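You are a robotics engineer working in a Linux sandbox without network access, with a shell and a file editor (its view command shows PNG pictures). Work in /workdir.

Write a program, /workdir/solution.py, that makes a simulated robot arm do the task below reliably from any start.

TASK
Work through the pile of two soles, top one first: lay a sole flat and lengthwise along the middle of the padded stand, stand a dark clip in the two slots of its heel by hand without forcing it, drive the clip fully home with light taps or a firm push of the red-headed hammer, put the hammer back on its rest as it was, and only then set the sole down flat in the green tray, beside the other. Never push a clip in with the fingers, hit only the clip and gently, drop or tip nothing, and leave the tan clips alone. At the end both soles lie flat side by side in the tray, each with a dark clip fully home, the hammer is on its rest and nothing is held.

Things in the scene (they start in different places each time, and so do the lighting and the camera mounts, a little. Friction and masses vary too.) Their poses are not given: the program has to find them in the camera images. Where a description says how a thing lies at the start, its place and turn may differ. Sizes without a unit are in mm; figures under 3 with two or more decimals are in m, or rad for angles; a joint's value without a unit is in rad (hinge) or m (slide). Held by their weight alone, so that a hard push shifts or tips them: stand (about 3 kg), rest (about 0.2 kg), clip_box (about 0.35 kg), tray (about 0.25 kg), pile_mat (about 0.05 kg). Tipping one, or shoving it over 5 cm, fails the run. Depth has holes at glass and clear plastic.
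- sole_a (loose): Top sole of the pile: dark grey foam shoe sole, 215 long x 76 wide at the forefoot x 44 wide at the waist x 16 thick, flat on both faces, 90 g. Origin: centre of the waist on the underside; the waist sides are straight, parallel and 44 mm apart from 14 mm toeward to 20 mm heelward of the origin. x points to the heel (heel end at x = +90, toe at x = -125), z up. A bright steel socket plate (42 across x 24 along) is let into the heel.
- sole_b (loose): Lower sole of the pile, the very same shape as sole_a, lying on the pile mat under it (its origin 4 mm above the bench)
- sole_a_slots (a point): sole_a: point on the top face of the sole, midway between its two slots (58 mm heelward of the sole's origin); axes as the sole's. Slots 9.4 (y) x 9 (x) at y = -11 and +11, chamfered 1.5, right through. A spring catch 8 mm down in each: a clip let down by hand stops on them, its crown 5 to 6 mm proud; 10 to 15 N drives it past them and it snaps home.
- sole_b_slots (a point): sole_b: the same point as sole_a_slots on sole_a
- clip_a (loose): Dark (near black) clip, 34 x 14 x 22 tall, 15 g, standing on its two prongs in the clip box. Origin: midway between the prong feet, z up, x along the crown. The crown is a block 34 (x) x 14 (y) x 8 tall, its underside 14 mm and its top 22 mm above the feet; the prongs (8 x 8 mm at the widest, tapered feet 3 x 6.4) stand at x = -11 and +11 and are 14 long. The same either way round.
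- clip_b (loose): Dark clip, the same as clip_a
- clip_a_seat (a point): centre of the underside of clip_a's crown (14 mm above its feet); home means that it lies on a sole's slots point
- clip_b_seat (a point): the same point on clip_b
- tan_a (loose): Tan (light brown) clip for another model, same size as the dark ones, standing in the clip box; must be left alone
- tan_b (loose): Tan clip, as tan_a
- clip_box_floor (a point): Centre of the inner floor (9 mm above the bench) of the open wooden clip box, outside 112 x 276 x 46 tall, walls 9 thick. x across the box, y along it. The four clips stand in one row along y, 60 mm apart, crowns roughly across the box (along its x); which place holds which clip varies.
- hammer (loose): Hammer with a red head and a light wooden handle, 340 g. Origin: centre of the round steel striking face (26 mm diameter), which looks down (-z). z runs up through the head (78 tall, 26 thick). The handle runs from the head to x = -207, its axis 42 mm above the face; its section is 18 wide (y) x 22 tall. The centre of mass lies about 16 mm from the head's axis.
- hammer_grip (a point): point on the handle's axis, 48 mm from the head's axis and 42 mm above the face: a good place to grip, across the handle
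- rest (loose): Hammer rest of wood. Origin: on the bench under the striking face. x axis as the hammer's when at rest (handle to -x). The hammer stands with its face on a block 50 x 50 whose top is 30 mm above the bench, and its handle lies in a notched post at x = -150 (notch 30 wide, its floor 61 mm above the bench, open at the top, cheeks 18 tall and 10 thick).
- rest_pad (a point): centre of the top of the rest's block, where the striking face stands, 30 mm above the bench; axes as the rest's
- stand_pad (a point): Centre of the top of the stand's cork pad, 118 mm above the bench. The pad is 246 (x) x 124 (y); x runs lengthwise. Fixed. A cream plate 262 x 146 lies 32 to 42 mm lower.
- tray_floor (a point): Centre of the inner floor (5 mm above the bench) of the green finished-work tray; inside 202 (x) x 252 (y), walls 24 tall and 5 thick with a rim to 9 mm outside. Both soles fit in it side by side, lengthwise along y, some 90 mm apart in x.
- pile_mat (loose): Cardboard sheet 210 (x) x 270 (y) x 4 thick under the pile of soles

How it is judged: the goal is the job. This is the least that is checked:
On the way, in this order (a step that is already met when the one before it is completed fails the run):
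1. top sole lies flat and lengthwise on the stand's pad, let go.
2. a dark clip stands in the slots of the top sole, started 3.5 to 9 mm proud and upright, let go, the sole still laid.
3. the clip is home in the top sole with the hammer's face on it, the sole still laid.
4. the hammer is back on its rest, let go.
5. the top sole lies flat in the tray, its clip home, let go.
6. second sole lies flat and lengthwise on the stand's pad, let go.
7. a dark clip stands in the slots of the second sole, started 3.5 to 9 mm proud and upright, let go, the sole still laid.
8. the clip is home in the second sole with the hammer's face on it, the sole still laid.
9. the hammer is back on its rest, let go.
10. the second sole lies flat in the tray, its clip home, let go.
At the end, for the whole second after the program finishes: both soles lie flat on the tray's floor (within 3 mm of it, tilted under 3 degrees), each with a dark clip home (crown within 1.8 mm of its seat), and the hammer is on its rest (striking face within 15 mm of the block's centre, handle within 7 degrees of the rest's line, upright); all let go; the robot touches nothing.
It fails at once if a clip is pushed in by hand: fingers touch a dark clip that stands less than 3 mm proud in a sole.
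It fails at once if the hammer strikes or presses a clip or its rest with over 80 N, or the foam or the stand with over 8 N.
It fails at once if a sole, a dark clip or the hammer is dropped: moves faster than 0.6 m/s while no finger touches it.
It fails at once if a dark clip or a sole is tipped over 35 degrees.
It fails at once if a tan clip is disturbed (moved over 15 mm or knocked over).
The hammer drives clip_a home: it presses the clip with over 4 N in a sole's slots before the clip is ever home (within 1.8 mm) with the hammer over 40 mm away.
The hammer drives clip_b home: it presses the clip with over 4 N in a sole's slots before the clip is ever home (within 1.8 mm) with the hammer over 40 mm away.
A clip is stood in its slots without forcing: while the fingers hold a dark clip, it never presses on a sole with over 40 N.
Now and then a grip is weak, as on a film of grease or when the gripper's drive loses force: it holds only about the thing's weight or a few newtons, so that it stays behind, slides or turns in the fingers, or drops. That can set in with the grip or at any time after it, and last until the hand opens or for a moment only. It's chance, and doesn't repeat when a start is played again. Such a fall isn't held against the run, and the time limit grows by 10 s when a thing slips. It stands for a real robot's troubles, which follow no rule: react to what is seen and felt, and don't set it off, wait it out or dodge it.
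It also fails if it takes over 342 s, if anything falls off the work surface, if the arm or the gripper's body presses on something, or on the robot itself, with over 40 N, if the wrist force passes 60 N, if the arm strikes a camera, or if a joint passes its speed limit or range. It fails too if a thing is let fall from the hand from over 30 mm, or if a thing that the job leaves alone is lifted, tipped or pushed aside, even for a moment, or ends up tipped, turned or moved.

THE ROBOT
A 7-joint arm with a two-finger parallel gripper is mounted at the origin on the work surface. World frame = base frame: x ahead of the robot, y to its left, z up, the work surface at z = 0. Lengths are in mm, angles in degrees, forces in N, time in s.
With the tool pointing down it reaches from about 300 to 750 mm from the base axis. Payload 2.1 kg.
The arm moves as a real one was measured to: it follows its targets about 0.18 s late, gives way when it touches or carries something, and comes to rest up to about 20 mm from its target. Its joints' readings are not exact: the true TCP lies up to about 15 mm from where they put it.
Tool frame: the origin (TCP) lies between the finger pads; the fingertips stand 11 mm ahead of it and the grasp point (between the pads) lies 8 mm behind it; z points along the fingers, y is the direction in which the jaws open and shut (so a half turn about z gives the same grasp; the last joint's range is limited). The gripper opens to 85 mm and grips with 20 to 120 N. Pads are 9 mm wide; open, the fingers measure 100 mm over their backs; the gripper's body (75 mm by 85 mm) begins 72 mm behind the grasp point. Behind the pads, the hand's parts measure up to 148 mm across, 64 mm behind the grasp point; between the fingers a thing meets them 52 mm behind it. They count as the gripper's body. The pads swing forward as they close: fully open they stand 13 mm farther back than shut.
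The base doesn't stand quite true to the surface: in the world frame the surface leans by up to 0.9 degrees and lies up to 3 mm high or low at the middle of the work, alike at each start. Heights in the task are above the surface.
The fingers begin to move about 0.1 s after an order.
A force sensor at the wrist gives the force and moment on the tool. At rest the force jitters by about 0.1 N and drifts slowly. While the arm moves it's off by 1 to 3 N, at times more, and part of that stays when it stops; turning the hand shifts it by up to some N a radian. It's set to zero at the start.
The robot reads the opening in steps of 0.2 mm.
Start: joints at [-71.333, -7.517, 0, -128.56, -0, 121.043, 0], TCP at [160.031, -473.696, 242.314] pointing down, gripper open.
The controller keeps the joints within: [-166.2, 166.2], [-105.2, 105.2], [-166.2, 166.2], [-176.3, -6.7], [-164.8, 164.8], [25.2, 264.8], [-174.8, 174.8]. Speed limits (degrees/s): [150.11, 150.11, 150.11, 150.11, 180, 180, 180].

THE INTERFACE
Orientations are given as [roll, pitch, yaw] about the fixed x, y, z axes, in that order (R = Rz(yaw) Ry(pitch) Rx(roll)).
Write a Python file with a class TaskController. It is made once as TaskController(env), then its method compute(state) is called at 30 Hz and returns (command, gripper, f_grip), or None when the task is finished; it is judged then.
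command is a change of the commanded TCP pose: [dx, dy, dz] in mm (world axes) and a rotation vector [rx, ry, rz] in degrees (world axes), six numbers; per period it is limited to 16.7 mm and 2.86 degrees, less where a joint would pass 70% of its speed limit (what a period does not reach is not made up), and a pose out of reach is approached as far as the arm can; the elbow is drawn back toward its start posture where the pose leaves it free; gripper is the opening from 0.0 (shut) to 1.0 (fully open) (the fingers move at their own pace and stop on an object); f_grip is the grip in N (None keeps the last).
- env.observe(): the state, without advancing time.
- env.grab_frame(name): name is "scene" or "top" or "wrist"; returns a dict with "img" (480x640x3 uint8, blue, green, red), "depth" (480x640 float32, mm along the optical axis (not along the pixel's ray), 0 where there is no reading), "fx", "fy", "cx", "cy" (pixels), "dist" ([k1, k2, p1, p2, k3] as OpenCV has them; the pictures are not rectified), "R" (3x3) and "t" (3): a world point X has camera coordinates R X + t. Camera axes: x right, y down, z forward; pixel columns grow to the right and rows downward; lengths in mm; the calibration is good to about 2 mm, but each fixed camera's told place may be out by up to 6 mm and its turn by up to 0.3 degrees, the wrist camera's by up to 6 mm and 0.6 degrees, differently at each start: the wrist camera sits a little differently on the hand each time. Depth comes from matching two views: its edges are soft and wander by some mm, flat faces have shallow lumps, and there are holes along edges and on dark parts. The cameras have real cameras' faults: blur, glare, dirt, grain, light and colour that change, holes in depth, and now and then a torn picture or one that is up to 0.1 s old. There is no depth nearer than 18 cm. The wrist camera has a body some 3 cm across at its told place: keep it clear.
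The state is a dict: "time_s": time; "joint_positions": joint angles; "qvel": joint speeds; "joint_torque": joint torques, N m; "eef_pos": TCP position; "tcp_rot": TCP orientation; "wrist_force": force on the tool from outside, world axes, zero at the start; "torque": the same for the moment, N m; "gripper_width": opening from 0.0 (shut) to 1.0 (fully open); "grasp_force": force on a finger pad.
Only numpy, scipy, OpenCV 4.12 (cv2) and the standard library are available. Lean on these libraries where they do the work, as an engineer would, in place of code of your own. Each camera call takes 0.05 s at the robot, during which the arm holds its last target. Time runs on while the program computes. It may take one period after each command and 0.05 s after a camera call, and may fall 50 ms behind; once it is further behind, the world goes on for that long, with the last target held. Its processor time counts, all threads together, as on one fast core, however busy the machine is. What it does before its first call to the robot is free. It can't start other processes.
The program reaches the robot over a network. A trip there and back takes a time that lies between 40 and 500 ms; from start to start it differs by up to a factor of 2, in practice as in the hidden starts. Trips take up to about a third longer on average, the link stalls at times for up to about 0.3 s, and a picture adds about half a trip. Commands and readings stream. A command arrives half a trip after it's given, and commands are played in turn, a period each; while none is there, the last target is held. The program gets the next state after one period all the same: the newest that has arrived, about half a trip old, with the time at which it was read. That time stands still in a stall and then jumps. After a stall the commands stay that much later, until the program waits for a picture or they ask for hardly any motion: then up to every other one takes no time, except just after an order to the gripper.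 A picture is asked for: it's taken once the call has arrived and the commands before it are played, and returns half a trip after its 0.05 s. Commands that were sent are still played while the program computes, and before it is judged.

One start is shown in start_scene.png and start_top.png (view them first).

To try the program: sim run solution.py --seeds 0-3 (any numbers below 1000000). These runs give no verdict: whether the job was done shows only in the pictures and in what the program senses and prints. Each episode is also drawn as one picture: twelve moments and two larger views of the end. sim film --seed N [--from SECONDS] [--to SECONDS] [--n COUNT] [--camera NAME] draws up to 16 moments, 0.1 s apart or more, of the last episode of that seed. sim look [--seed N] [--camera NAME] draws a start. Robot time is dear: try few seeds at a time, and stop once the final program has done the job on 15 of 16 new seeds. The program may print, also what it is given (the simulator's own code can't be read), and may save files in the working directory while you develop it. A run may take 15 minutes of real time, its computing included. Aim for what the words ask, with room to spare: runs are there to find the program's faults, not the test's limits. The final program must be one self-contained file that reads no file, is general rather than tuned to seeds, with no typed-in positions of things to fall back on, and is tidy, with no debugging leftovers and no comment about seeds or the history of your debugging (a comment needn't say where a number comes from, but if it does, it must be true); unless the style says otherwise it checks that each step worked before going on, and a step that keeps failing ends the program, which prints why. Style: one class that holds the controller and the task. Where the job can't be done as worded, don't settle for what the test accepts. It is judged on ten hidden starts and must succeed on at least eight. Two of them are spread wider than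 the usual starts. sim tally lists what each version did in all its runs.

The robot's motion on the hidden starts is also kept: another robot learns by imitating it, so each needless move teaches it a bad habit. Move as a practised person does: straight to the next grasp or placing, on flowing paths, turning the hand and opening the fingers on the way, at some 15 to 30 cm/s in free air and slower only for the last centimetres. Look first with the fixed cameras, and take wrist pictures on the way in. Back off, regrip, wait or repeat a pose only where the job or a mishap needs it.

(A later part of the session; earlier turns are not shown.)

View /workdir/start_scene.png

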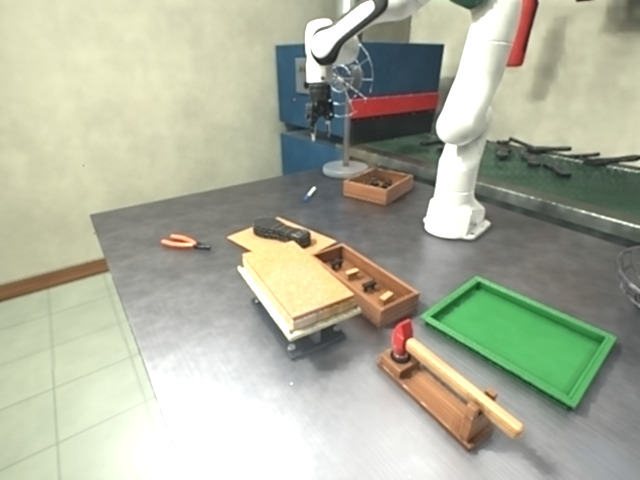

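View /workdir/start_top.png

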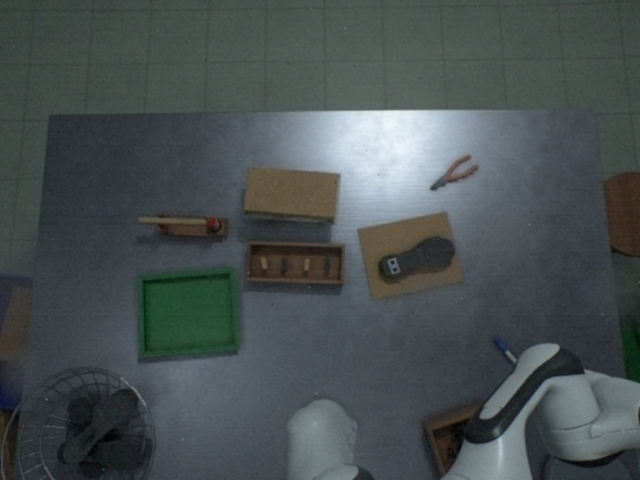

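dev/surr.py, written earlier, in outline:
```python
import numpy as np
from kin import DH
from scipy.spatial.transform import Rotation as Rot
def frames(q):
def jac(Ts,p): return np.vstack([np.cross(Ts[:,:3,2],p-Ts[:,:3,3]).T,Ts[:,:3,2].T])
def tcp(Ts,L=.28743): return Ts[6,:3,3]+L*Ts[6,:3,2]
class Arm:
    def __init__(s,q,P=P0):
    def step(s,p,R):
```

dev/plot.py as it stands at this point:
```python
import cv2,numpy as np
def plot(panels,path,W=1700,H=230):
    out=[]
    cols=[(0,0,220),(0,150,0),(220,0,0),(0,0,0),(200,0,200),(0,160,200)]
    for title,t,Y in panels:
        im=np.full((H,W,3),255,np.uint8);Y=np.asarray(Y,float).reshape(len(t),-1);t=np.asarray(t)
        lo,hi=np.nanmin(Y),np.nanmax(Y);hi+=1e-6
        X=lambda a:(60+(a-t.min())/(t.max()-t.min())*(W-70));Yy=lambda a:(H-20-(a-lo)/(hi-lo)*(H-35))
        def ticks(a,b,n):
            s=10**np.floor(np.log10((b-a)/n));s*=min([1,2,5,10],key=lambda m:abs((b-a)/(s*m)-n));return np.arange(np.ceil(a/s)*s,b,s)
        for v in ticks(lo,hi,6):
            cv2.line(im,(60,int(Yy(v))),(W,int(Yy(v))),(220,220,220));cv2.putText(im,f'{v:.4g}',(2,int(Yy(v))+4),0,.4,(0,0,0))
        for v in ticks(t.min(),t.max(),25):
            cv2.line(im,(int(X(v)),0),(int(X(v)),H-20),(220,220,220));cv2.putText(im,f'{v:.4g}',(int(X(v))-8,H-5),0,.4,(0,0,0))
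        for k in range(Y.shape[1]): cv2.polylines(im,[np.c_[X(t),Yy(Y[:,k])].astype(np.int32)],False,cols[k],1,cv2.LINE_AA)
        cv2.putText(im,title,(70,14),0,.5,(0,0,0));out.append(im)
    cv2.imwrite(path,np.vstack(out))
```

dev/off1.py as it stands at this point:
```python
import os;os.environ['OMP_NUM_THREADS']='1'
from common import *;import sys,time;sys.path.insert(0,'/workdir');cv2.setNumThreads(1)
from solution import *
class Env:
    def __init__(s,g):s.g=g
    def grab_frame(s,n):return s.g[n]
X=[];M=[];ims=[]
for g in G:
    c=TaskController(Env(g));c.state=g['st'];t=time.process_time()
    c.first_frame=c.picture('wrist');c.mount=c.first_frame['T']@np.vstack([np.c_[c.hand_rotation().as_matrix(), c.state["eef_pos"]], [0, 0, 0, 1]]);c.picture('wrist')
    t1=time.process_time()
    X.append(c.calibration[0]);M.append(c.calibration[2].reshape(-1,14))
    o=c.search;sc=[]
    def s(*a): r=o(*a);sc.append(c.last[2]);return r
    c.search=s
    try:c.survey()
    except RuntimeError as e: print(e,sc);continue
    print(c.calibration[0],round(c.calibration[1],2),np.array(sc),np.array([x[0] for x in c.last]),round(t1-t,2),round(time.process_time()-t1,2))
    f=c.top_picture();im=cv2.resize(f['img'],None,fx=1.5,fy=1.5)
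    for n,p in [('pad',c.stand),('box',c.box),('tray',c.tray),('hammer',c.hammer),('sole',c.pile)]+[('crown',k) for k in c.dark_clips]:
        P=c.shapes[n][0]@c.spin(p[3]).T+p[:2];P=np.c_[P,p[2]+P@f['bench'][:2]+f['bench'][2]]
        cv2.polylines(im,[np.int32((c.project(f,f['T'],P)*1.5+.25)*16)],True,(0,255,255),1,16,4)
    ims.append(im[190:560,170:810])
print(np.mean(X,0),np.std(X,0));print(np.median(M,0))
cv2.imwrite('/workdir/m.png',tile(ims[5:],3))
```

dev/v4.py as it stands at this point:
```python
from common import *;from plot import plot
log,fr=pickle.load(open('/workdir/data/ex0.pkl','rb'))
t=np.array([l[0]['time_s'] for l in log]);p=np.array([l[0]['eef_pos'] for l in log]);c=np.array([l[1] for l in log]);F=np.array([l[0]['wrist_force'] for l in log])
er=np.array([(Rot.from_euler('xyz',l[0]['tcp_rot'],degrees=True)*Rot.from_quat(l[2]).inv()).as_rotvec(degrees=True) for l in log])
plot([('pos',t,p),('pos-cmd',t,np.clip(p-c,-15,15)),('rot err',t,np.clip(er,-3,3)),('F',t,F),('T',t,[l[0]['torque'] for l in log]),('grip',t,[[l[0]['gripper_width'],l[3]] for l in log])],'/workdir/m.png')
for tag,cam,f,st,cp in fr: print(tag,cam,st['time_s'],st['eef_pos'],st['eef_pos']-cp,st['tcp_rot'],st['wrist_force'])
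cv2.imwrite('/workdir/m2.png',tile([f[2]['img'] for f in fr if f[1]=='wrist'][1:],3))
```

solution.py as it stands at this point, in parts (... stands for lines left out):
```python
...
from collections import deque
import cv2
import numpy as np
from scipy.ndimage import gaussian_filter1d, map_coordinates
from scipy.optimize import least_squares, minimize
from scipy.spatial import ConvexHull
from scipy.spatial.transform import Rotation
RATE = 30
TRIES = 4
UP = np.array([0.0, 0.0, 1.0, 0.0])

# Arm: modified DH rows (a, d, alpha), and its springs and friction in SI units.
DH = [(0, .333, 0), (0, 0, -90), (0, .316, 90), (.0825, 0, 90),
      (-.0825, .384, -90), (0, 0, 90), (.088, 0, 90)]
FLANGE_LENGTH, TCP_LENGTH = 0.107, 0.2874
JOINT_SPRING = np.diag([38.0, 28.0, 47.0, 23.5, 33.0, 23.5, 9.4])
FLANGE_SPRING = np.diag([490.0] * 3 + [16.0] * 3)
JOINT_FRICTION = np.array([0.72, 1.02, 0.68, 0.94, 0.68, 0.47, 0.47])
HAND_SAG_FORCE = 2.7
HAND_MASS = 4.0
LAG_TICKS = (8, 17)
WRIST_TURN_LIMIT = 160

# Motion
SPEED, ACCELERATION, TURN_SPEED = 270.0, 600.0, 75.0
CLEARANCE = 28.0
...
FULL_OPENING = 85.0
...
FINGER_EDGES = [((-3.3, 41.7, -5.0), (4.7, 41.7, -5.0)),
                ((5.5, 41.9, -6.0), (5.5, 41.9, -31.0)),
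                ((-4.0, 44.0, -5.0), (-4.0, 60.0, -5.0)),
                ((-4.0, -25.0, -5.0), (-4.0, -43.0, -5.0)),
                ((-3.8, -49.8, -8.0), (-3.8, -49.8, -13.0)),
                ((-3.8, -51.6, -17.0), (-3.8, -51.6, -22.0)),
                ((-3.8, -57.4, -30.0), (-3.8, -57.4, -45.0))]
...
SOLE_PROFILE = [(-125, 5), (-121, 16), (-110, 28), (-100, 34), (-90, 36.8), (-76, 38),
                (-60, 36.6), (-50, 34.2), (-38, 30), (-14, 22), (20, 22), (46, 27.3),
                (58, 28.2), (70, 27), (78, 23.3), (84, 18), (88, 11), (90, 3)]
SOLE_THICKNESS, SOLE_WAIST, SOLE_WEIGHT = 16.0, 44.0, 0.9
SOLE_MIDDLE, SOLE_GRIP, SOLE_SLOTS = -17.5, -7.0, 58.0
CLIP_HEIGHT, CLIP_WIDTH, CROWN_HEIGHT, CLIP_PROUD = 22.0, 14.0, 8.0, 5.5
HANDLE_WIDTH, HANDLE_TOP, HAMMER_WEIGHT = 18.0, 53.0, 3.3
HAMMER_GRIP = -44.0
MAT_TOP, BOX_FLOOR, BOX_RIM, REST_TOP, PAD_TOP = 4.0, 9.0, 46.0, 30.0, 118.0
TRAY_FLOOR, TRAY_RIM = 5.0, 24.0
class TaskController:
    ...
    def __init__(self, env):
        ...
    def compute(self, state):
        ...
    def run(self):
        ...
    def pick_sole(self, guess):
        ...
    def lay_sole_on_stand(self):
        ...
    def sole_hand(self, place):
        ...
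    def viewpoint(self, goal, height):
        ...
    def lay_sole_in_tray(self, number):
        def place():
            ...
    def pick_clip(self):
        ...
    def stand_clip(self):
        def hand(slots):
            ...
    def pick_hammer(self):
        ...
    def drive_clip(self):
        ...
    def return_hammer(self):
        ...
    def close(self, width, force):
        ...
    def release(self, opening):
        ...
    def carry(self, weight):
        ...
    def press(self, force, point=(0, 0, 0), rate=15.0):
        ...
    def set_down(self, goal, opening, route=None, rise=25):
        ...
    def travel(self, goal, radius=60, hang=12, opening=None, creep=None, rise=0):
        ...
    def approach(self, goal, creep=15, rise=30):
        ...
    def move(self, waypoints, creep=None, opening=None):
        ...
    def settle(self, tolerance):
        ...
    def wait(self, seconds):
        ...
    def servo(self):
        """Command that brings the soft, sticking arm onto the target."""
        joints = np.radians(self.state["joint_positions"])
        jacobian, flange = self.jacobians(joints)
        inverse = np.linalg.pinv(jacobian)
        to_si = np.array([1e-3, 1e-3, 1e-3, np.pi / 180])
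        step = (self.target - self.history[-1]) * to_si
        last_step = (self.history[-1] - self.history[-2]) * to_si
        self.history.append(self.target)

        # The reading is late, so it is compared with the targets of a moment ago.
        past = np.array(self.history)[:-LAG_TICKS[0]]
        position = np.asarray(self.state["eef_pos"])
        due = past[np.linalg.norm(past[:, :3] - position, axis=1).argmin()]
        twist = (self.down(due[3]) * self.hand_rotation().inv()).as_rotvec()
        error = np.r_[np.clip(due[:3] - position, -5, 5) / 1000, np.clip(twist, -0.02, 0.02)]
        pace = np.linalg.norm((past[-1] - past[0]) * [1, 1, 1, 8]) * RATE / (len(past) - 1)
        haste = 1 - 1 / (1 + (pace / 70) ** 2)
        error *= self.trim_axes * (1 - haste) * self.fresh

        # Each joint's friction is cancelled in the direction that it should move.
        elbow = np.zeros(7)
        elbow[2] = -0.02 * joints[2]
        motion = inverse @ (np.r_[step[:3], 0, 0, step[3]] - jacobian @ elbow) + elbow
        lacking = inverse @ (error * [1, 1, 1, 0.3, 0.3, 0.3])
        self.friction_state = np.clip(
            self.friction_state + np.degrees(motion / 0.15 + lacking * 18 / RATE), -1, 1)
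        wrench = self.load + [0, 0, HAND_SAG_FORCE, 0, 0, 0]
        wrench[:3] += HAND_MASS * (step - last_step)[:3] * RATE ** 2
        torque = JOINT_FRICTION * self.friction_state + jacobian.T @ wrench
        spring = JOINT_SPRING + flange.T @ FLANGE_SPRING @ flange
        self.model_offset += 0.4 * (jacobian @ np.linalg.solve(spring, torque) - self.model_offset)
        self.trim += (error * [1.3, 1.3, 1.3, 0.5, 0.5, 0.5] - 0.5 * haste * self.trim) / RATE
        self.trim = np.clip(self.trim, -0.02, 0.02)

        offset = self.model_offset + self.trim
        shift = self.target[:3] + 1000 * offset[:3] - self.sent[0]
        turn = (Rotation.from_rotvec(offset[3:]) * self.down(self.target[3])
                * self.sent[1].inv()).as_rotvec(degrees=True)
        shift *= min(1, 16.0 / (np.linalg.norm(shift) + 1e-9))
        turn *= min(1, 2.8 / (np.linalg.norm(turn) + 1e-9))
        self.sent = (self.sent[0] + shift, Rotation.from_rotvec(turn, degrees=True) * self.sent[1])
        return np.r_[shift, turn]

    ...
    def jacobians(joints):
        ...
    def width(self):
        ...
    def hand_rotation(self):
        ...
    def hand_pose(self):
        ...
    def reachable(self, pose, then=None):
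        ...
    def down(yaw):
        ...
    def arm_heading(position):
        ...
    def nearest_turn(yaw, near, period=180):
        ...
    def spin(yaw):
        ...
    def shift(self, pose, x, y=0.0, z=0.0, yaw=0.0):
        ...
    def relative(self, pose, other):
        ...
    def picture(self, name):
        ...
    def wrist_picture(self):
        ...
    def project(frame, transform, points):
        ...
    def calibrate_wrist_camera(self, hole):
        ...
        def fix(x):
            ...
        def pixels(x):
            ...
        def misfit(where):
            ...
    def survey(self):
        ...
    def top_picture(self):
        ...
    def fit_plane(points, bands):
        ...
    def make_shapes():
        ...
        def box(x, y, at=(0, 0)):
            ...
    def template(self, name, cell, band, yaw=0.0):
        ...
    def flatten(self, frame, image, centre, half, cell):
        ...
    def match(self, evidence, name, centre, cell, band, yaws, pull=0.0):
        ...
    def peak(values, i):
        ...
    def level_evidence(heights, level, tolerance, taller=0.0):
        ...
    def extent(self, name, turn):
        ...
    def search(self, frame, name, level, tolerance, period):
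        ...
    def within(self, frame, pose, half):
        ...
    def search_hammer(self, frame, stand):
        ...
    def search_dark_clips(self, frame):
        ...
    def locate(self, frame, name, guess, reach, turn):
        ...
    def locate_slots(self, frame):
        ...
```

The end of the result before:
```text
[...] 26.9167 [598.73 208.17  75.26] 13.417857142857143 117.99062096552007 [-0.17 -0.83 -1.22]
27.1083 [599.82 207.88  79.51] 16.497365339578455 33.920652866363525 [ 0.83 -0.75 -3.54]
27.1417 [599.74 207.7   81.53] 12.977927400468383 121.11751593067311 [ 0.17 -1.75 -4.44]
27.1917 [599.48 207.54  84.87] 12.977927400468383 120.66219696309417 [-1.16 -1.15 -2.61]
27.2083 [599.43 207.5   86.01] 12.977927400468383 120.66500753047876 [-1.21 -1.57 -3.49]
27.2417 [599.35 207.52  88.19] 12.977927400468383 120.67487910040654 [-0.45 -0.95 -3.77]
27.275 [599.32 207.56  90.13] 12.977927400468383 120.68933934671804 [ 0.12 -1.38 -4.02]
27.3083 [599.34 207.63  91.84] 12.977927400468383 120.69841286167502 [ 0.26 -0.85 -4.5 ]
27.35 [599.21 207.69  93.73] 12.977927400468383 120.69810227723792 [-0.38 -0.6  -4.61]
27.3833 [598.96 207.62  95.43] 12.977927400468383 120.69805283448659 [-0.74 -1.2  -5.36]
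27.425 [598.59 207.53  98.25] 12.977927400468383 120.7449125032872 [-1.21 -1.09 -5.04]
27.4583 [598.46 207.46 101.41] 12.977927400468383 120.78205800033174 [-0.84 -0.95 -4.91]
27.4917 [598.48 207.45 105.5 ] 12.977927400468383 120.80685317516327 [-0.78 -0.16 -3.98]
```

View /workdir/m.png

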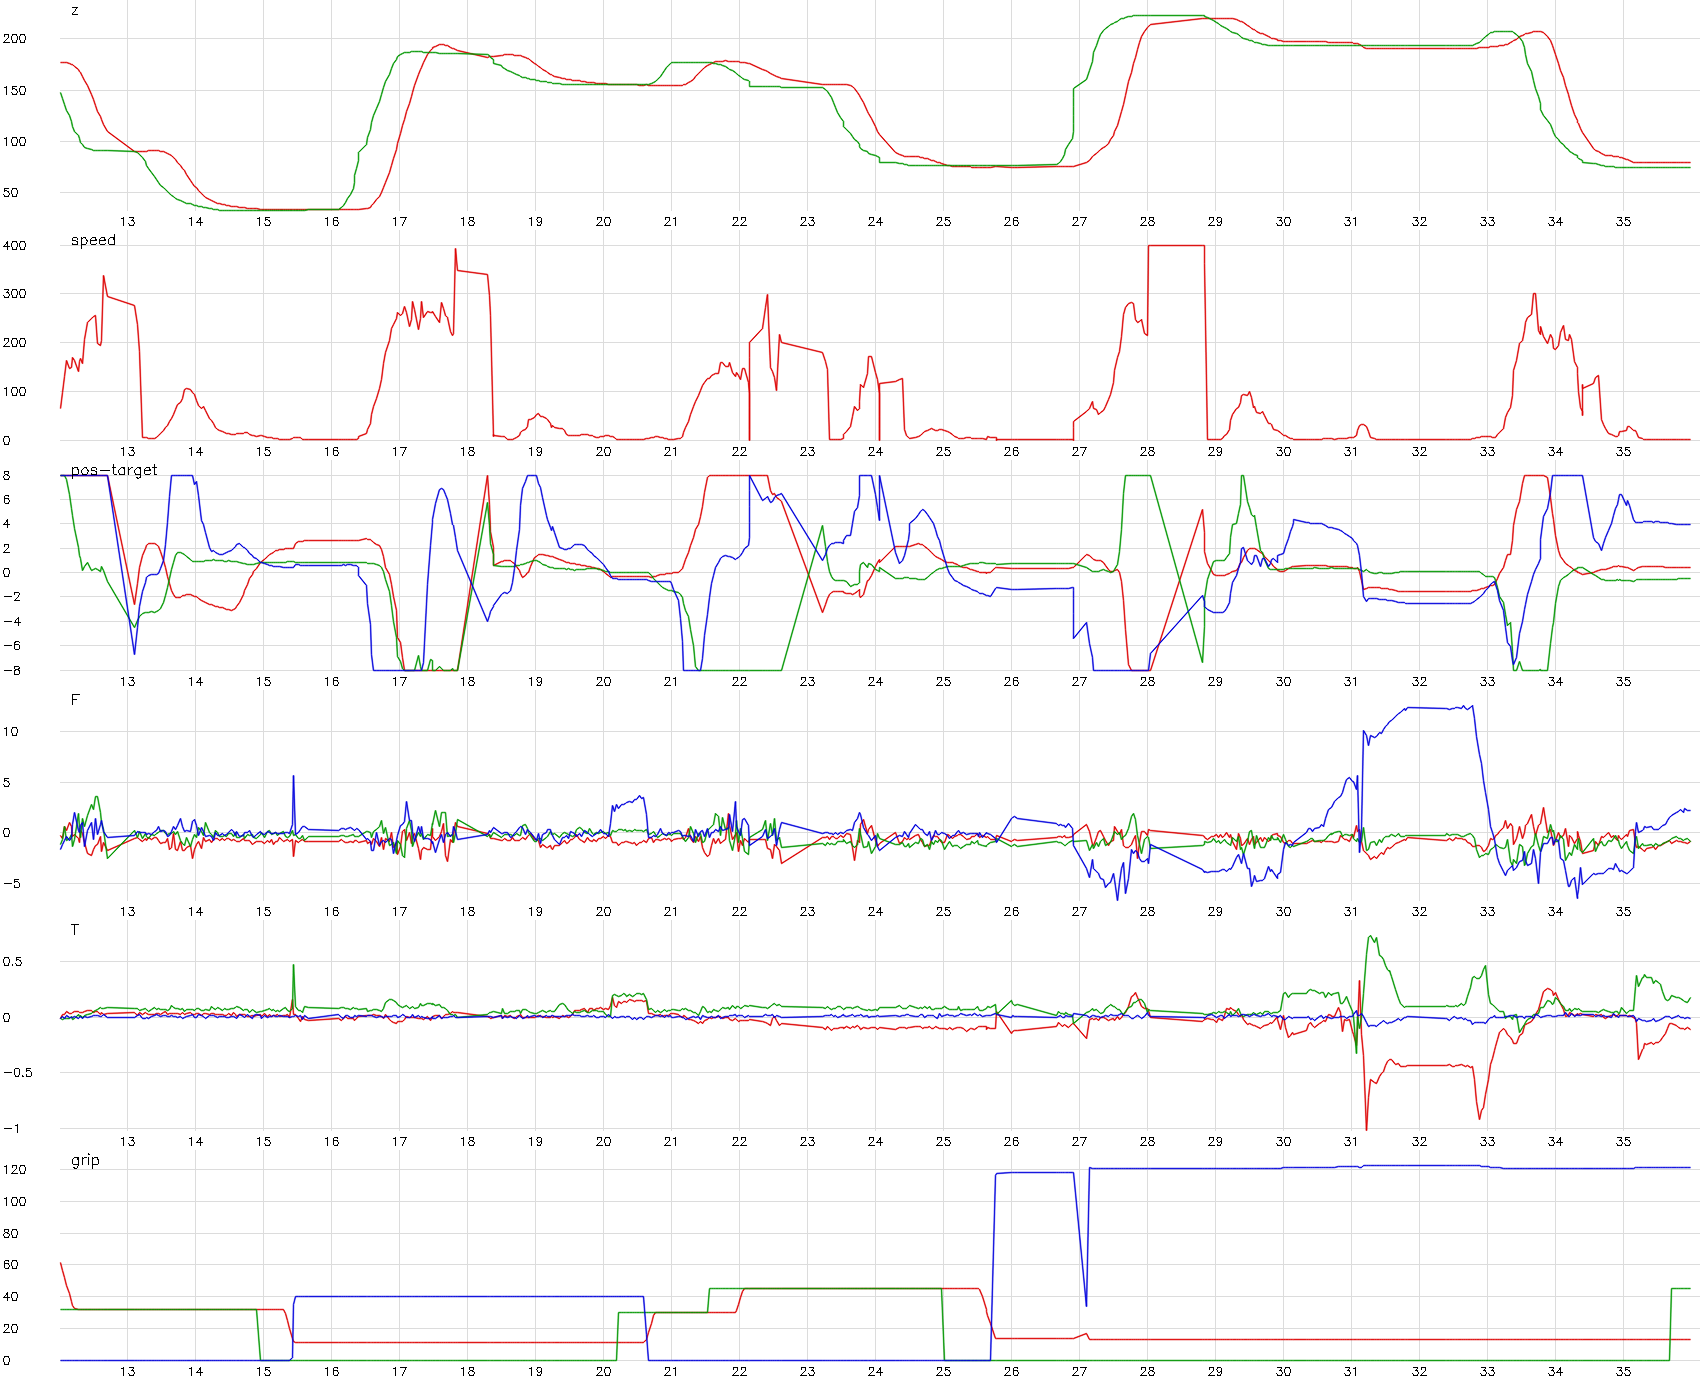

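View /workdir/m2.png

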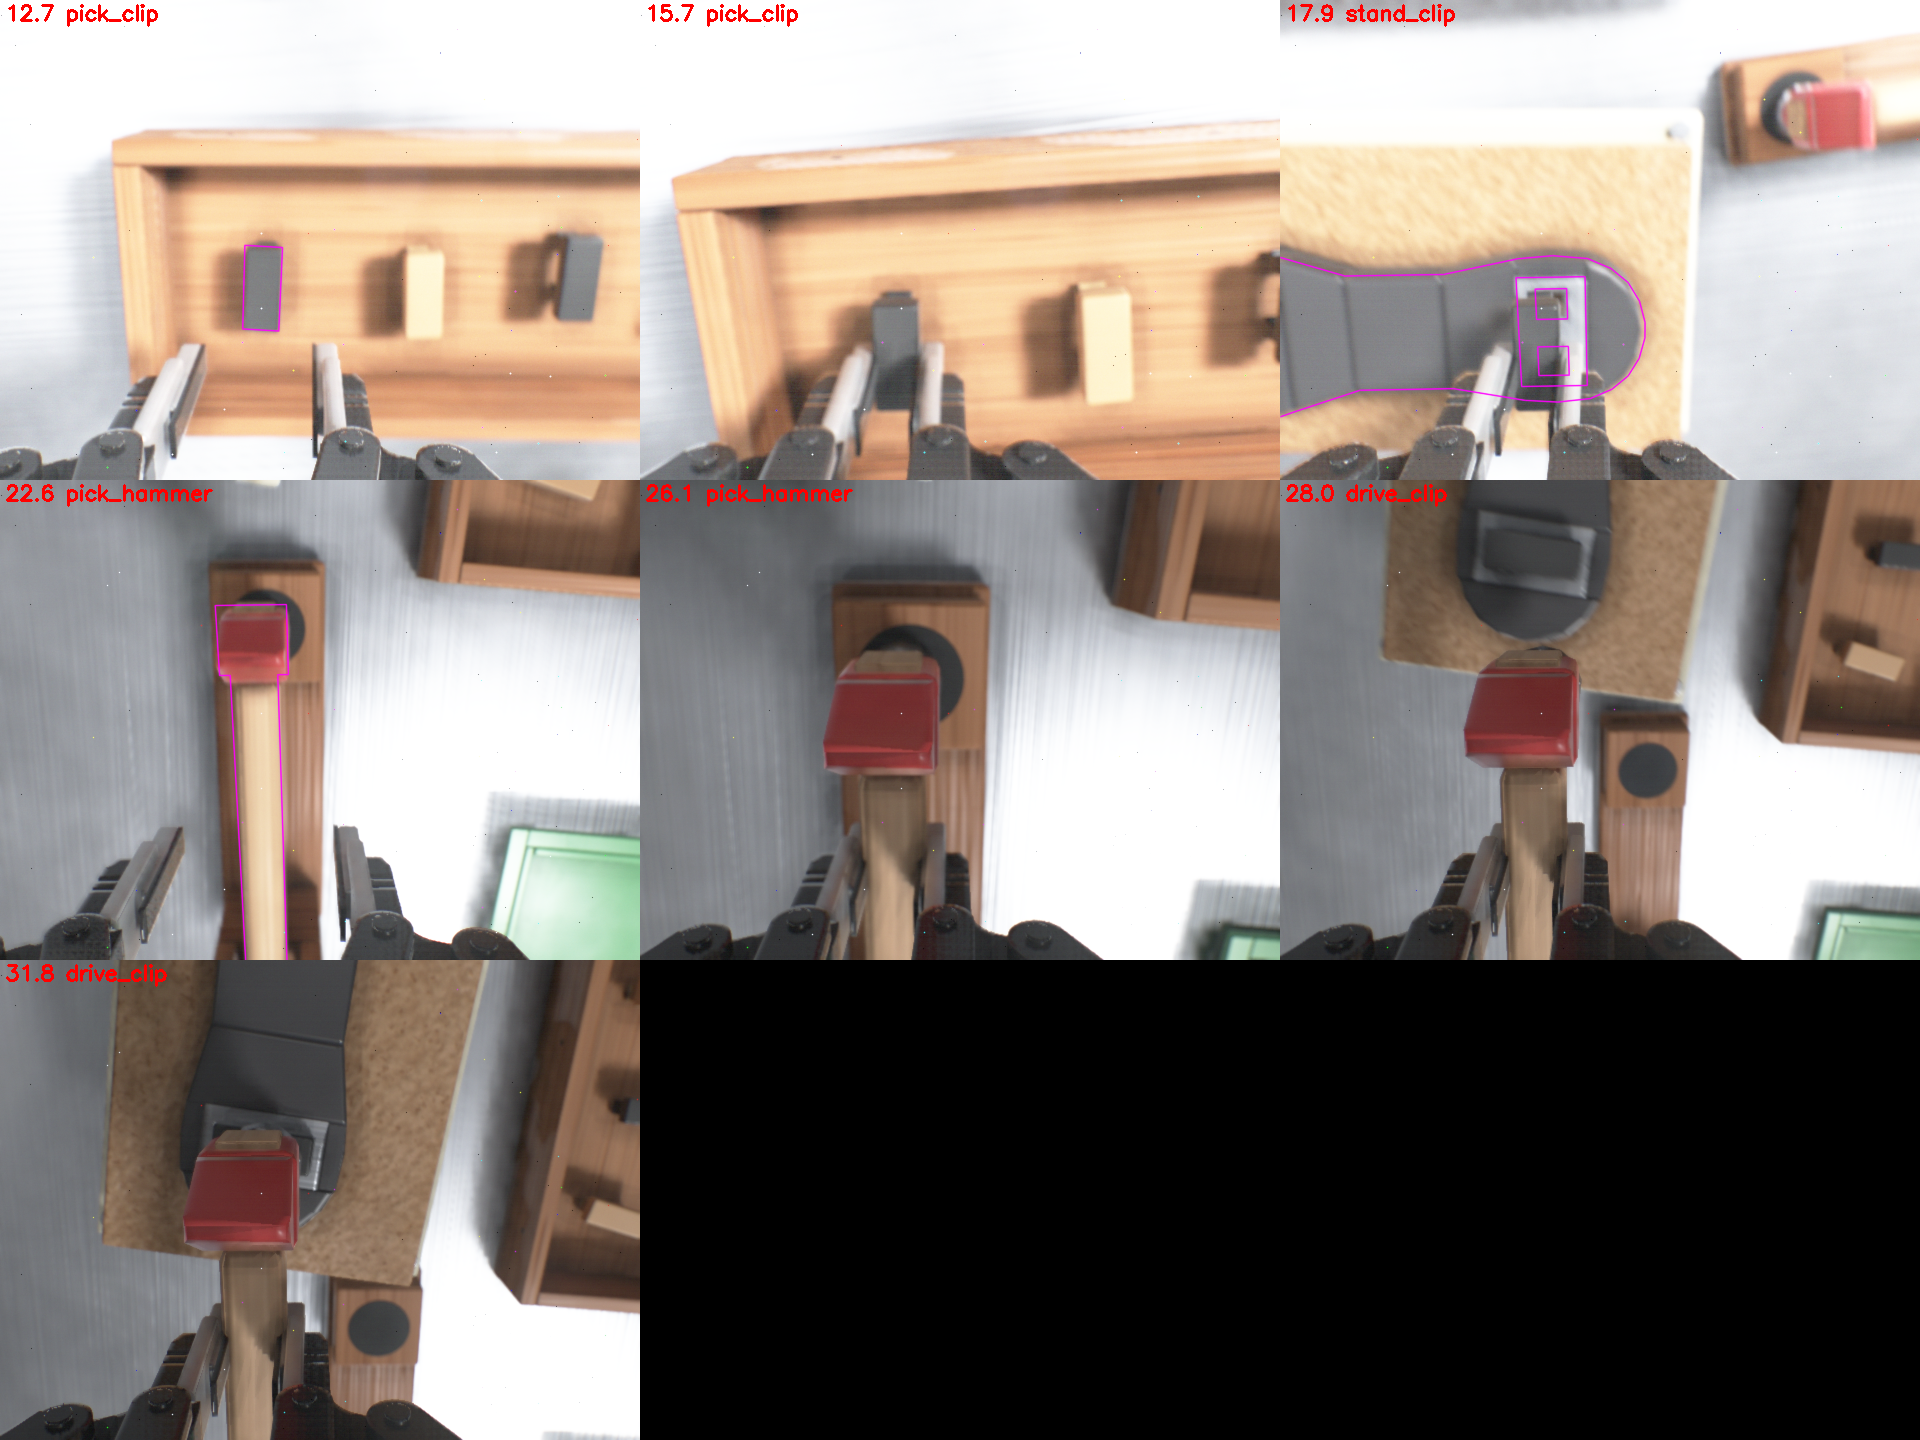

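```bash
cd /workdir; python3 - <<'E'
s=open('solution.py').read()
s=s.replace('''JOINT_FRICTION = np.array([0.72, 1.02, 0.68, 0.94, 0.68, 0.47, 0.47])''','''JOINT_DAMPER = np.diag([4.0, 6.0, 5.0, 5.0, 3.0, 2.0, 1.0])
FLANGE_DAMPER = np.diag([37.0] * 3 + [2.0] * 3)
JOINT_FRICTION = np.array([0.85, 1.2, 0.8, 1.1, 0.8, 0.55, 0.55])
TP = dict(ff=.85, d=0., m=4., ks=18., ki=1.3, kr=.5, vs=70., leak=.5, w=.15, a=.4, kp=0., wr=.3, lag0=8, lag1=17, lead=0.)''')
s=s.replace("(pace / 70)","(pace / TP['vs'])").replace("[1, 1, 1, 0.3, 0.3, 0.3]","np.r_[1, 1, 1, [TP['wr']] * 3]").replace("motion / 0.15 + lacking * 18","motion / TP['w'] + lacking * TP['ks']").replace("HAND_MASS * (step","TP['m'] * (step")
s=s.replace('''        torque = JOINT_FRICTION * self.friction_state + jacobian.T @ wrench
''','''        torque = TP['ff'] * JOINT_FRICTION * self.friction_state + jacobian.T @ wrench
        torque += TP['d'] * (JOINT_DAMPER + flange.T @ FLANGE_DAMPER @ flange) @ motion * RATE
''').replace("self.model_offset += 0.4 * (jacobian @ np.linalg.solve(spring, torque) - self.model_offset)","self.model_offset += TP['a'] * (jacobian @ np.linalg.solve(spring, torque) - TP['lead'] * np.r_[step[:3], 0, 0, step[3]] * RATE - self.model_offset)")
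s=s.replace("error * [1.3, 1.3, 1.3, 0.5, 0.5, 0.5] - 0.5 * haste","error * np.repeat([TP['ki'], TP['kr']], 3) - TP['leak'] * haste").replace("offset = self.model_offset + self.trim","offset = self.model_offset + self.trim + TP['kp'] * error * [1, 1, 1, 0, 0, 0]")
s=s.replace("np.array(self.history)[:-LAG_TICKS[0]]","np.array(self.history)[-TP['lag1'] - 1:-TP['lag0']]")
open('solution.py','w').write(s)
E
cd dev; cat > tune2.py <<'E'
import os;os.environ['OMP_NUM_THREADS']='1'
from surr import *;import sys;sys.path.insert(0,'/workdir')
import solution as S
from plot import plot
from multiprocessing import Pool
np.set_printoptions(precision=2,suppress=True,linewidth=180)
PF=dict(P0,kx=490,kr=16,kq=.94,load=2.7,bias=np.array([.26,.14,-.46,.13,-.12,.17,0]),fr=P0['fr']*[1.06,1.1,.96,.84,1.1,1.23,1.09])
def trial(a):
    seed,c=a;S.TP.update(c)
    rg=np.random.default_rng(seed);P=dict(PF,fr=PF['fr']*rg.uniform(.85,1.15,7),load=2.7+rg.normal()*1,delay=2);nd=int(rg.uniform(4,9))
    arm=Arm([0,22,0,-105,0,127,90],P);C=S.TaskController(None);marks=[];E=[];hist=[]
    C.obstacles=np.array([[630,y,134.] for y in range(-120,130,20)]+[[570,y,134.] for y in range(-120,130,20)])
    def pic():
        yield from C.wait(.15);marks.append(('pic',len(E)+1))
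        yield from C.wait(.1)
        C.fr=True
        for _ in range(8): yield
    def run():
        A=np.array([450,rg.uniform(-100,100),30,rg.uniform(-15,15)]);B=np.array([630,rg.uniform(0,90),155,rg.uniform(-8,8)]);H=np.array([600,220,72,90]);D=np.array([450,rg.choice([-380,380]),30,90])
        n=lambda s:np.r_[rg.normal(size=3)*s,0]
        for G,h,sg,cr,rise in ((A,60,5,15,30),(B,30,1.5,11,16),(H,75,5,15,30),(D,70,5,15,30)):
            yield from C.travel(G+h*S.UP+n(sg));yield from pic();yield from C.approach(G,cr,rise)
            marks.append(('ins' if G is B else 'grasp',len(E)));yield from C.wait(.35);C.trim_axes[:]=0;yield from C.wait(.5);C.trim_axes[:]=1
    C.run=run;obs=[];k=0
    while True:
        p,R=arm.pose();obs.append(dict(time_s=k/30,joint_positions=np.degrees(arm.q),eef_pos=p,tcp_rot=Rot.from_matrix(R).as_euler('xyz',degrees=True)));k+=1
        if C.compute(obs[max(0,k-1-nd)]) is None: break
        arm.step(C.sent[0],C.sent[1].as_matrix());hist.append(C.target.copy());E.append(arm.pose()[0])
    E=np.array(E);T=np.array(hist)[:,:3];o=[]
    for m,i in marks:
        if m=='pic': o.append([0,np.linalg.norm(E[i]-E[i-3])])
        elif m=='grasp': o.append([1,np.linalg.norm(E[i+10]-T[i])]);o.append([2,np.linalg.norm(E[i+20]-T[i])])
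        else: e=E[i-16:i-4]-T[i];o.append([3,abs(e[:,0]).max()]);o.append([4,abs(e[:,1]).max()])
    return np.array(o),E-T[np.maximum(np.arange(len(T))-4,0)]
def ev(pl,c,n=12):
    r=pl.map(trial,[(s,c) for s in range(n)]);m=np.vstack([x[0] for x in r]);v=np.array([np.sqrt((m[m[:,0]==k,1]**2).mean()) for k in range(5)]);return v@[.5,1,1,1,2.5],v,r
if __name__=='__main__':
    base=dict(S.TP)
    with Pool(4) as pl:
      for u in eval(sys.argv[1]): c=dict(base,**u);f,v,r=ev(pl,c);print(u,round(f,2),v,flush=True)
      rg=np.random.default_rng(0)
      for it in range(int(sys.argv[2])):
        c2=dict(c)
        for k in rg.choice(['ff','d','m','ks','ki','kr','vs','leak','w','a','kp','wr','lead'],3,replace=False): c2[k]=round(float(c[k]*np.exp(rg.normal()*(.12 if k in('ff','d') else .4))),3)
        c2['a']=min(c2['a'],.6);f2,v2,r2=ev(pl,c2)
        if f2<f: f,c,r=f2,c2,r2;print(it,round(f,2),v2,c,flush=True)
    plot([(str(i),np.arange(len(r[i][1]))/30,np.clip(r[i][1],-5,5)) for i in range(6)],'/workdir/m.png')
E
time python3 tune2.py "[{},dict(d=1,lead=.1),dict(d=.5),dict(d=1,lag0=5,lag1=13),dict(d=1,lead=.05,lag0=6,lag1=14,m=7),dict(d=1,lead=.05,lag0=6,lag1=14,ks=8,kp=.2)]" 110
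```

```text
{} 7.41 [3.05 1.33 1.44 0.89 0.89]
{'d': 1, 'lead': 0.1} 7.91 [2.48 1.73 1.72 1.07 0.86]
{'d': 0.5} 7.17 [1.11 1.48 1.56 1.41 0.87]
{'d': 1, 'lag0': 5, 'lag1': 13} 9.85 [1.32 1.86 1.71 2.83 1.11]
{'d': 1, 'lead': 0.05, 'lag0': 6, 'lag1': 14, 'm': 7} 7.45 [1.62 1.96 1.88 0.95 0.74]
{'d': 1, 'lead': 0.05, 'lag0': 6, 'lag1': 14, 'ks': 8, 'kp': 0.2} 8.81 [0.9  2.09 2.1  1.99 0.87]
0 8.66 [0.97 2.08 2.07 1.76 0.91] {'ff': 0.85, 'd': 1, 'm': 4.0, 'ks': 8, 'ki': 1.3, 'kr': 0.5, 'vs': 56.499, 'leak': 0.521, 'w': 0.15, 'a': 0.462, 'kp': 0.2, 'wr': 0.3, 'lag0': 6, 'lag1': 14, 'lead': 0.05}
1 8.31 [0.97 1.85 1.94 1.56 0.99] {'ff': 0.781, 'd': 1, 'm': 4.0, 'ks': 8, 'ki': 1.3, 'kr': 0.5, 'vs': 34.058, 'leak': 0.406, 'w': 0.15, 'a': 0.462, 'kp': 0.2, 'wr': 0.3, 'lag0': 6, 'lag1': 14, 'lead': 0.05}
2 7.95 [0.97 1.69 1.75 1.53 1.  ] {'ff': 0.715, 'd': 1, 'm': 4.0, 'ks': 8, 'ki': 1.3, 'kr': 0.402, 'vs': 34.058, 'leak': 0.247, 'w': 0.15, 'a': 0.462, 'kp': 0.2, 'wr': 0.3, 'lag0': 6, 'lag1': 14, 'lead': 0.05}
4 7.59 [0.98 1.59 1.61 1.49 0.96] {'ff': 0.654, 'd': 1, 'm': 4.0, 'ks': 8, 'ki': 1.3, 'kr': 0.402, 'vs': 35.363, 'leak': 0.247, 'w': 0.104, 'a': 0.462, 'kp': 0.2, 'wr': 0.3, 'lag0': 6, 'lag1': 14, 'lead': 0.05}
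5 7.23 [0.98 1.63 1.61 1.11 0.96] {'ff': 0.654, 'd': 1, 'm': 4.0, 'ks': 8, 'ki': 1.196, 'kr': 0.402, 'vs': 23.614, 'leak': 0.247, 'w': 0.098, 'a': 0.462, 'kp': 0.2, 'wr': 0.3, 'lag0': 6, 'lag1': 14, 'lead': 0.05}
6 7.15 [0.97 1.69 1.6  1.07 0.92] {'ff': 0.654, 'd': 1, 'm': 4.0, 'ks': 8, 'ki': 1.196, 'kr': 0.402, 'vs': 22.421, 'leak': 0.247, 'w': 0.134, 'a': 0.462, 'kp': 0.154, 'wr': 0.3, 'lag0': 6, 'lag1': 14, 'lead': 0.05}
14 7.02 [0.97 1.73 1.59 1.04 0.87] {'ff': 0.606, 'd': 1, 'm': 4.0, 'ks': 8, 'ki': 1.196, 'kr': 0.433, 'vs': 22.421, 'leak': 0.247, 'w': 0.134, 'a': 0.462, 'kp': 0.132, 'wr': 0.3, 'lag0': 6, 'lag1': 14, 'lead': 0.05}
15 6.77 [1.16 1.61 1.53 0.88 0.86] {'ff': 0.606, 'd': 1, 'm': 4.0, 'ks': 10.094, 'ki': 1.196, 'kr': 0.557, 'vs': 22.421, 'leak': 0.247, 'w': 0.134, 'a': 0.6, 'kp': 0.132, 'wr': 0.3, 'lag0': 6, 'lag1': 14, 'lead': 0.05}
17 6.64 [1.34 1.63 1.47 0.67 0.88] {'ff': 0.618, 'd': 0.932, 'm': 4.0, 'ks': 10.094, 'ki': 0.699, 'kr': 0.557, 'vs': 22.421, 'leak': 0.247, 'w': 0.134, 'a': 0.6, 'kp': 0.132, 'wr': 0.3, 'lag0': 6, 'lag1': 14, 'lead': 0.05}
20 6.62 [1.34 1.62 1.48 0.7  0.86] {'ff': 0.618, 'd': 0.932, 'm': 4.0, 'ks': 10.094, 'ki': 0.923, 'kr': 0.557, 'vs': 22.421, 'leak': 0.247, 'w': 0.145, 'a': 0.6, 'kp': 0.097, 'wr': 0.3, 'lag0': 6, 'lag1': 14, 'lead': 0.05}
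21 5.93 [1.36 1.56 1.46 0.73 0.6 ] {'ff': 0.618, 'd': 0.932, 'm': 4.0, 'ks': 10.094, 'ki': 0.923, 'kr': 0.763, 'vs': 22.421, 'leak': 0.247, 'w': 0.231, 'a': 0.6, 'kp': 0.136, 'wr': 0.3, 'lag0': 6, 'lag1': 14, 'lead': 0.05}
38 5.81 [1.12 1.42 1.4  0.91 0.61] {'ff': 0.628, 'd': 0.932, 'm': 4.0, 'ks': 10.094, 'ki': 0.923, 'kr': 0.763, 'vs': 22.421, 'leak': 0.247, 'w': 0.231, 'a': 0.438, 'kp': 0.343, 'wr': 0.3, 'lag0': 6, 'lag1': 14, 'lead': 0.05}
63 5.72 [1.12 1.43 1.4  0.92 0.56] {'ff': 0.628, 'd': 0.932, 'm': 4.0, 'ks': 10.094, 'ki': 0.916, 'kr': 0.763, 'vs': 22.421, 'leak': 0.317, 'w': 0.231, 'a': 0.438, 'kp': 0.343, 'wr': 0.59, 'lag0': 6, 'lag1': 14, 'lead': 0.05}
67 5.67 [0.99 1.44 1.4  0.9  0.57] {'ff': 0.628, 'd': 1.027, 'm': 4.0, 'ks': 10.094, 'ki': 0.782, 'kr': 0.763, 'vs': 22.421, 'leak': 0.317, 'w': 0.231, 'a': 0.507, 'kp': 0.343, 'wr': 0.59, 'lag0': 6, 'lag1': 14, 'lead': 0.05}
71 5.56 [1.15 1.42 1.41 0.78 0.55] {'ff': 0.628, 'd': 0.958, 'm': 4.0, 'ks': 10.094, 'ki': 0.782, 'kr': 0.763, 'vs': 22.421, 'leak': 0.317, 'w': 0.231, 'a': 0.507, 'kp': 0.316, 'wr': 0.487, 'lag0': 6, 'lag1': 14, 'lead': 0.05}
99 5.41 [1.16 1.36 1.39 0.78 0.52] {'ff': 0.628, 'd': 0.958, 'm': 4.0, 'ks': 11.301, 'ki': 0.479, 'kr': 0.763, 'vs': 30.951, 'leak': 0.317, 'w': 0.231, 'a': 0.507, 'kp': 0.316, 'wr': 0.487, 'lag0': 6, 'lag1': 14, 'lead': 0.05}
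106 5.39 [1.12 1.33 1.37 0.81 0.53] {'ff': 0.628, 'd': 0.958, 'm': 4.0, 'ks': 11.301, 'ki': 0.479, 'kr': 0.718, 'vs': 30.951, 'leak': 0.317, 'w': 0.231, 'a': 0.507, 'kp': 0.363, 'wr': 0.487, 'lag0': 6, 'lag1': 14, 'lead': 0.048}

real	7m41.043s
user	29m17.969s
sys	0m0.617s
```

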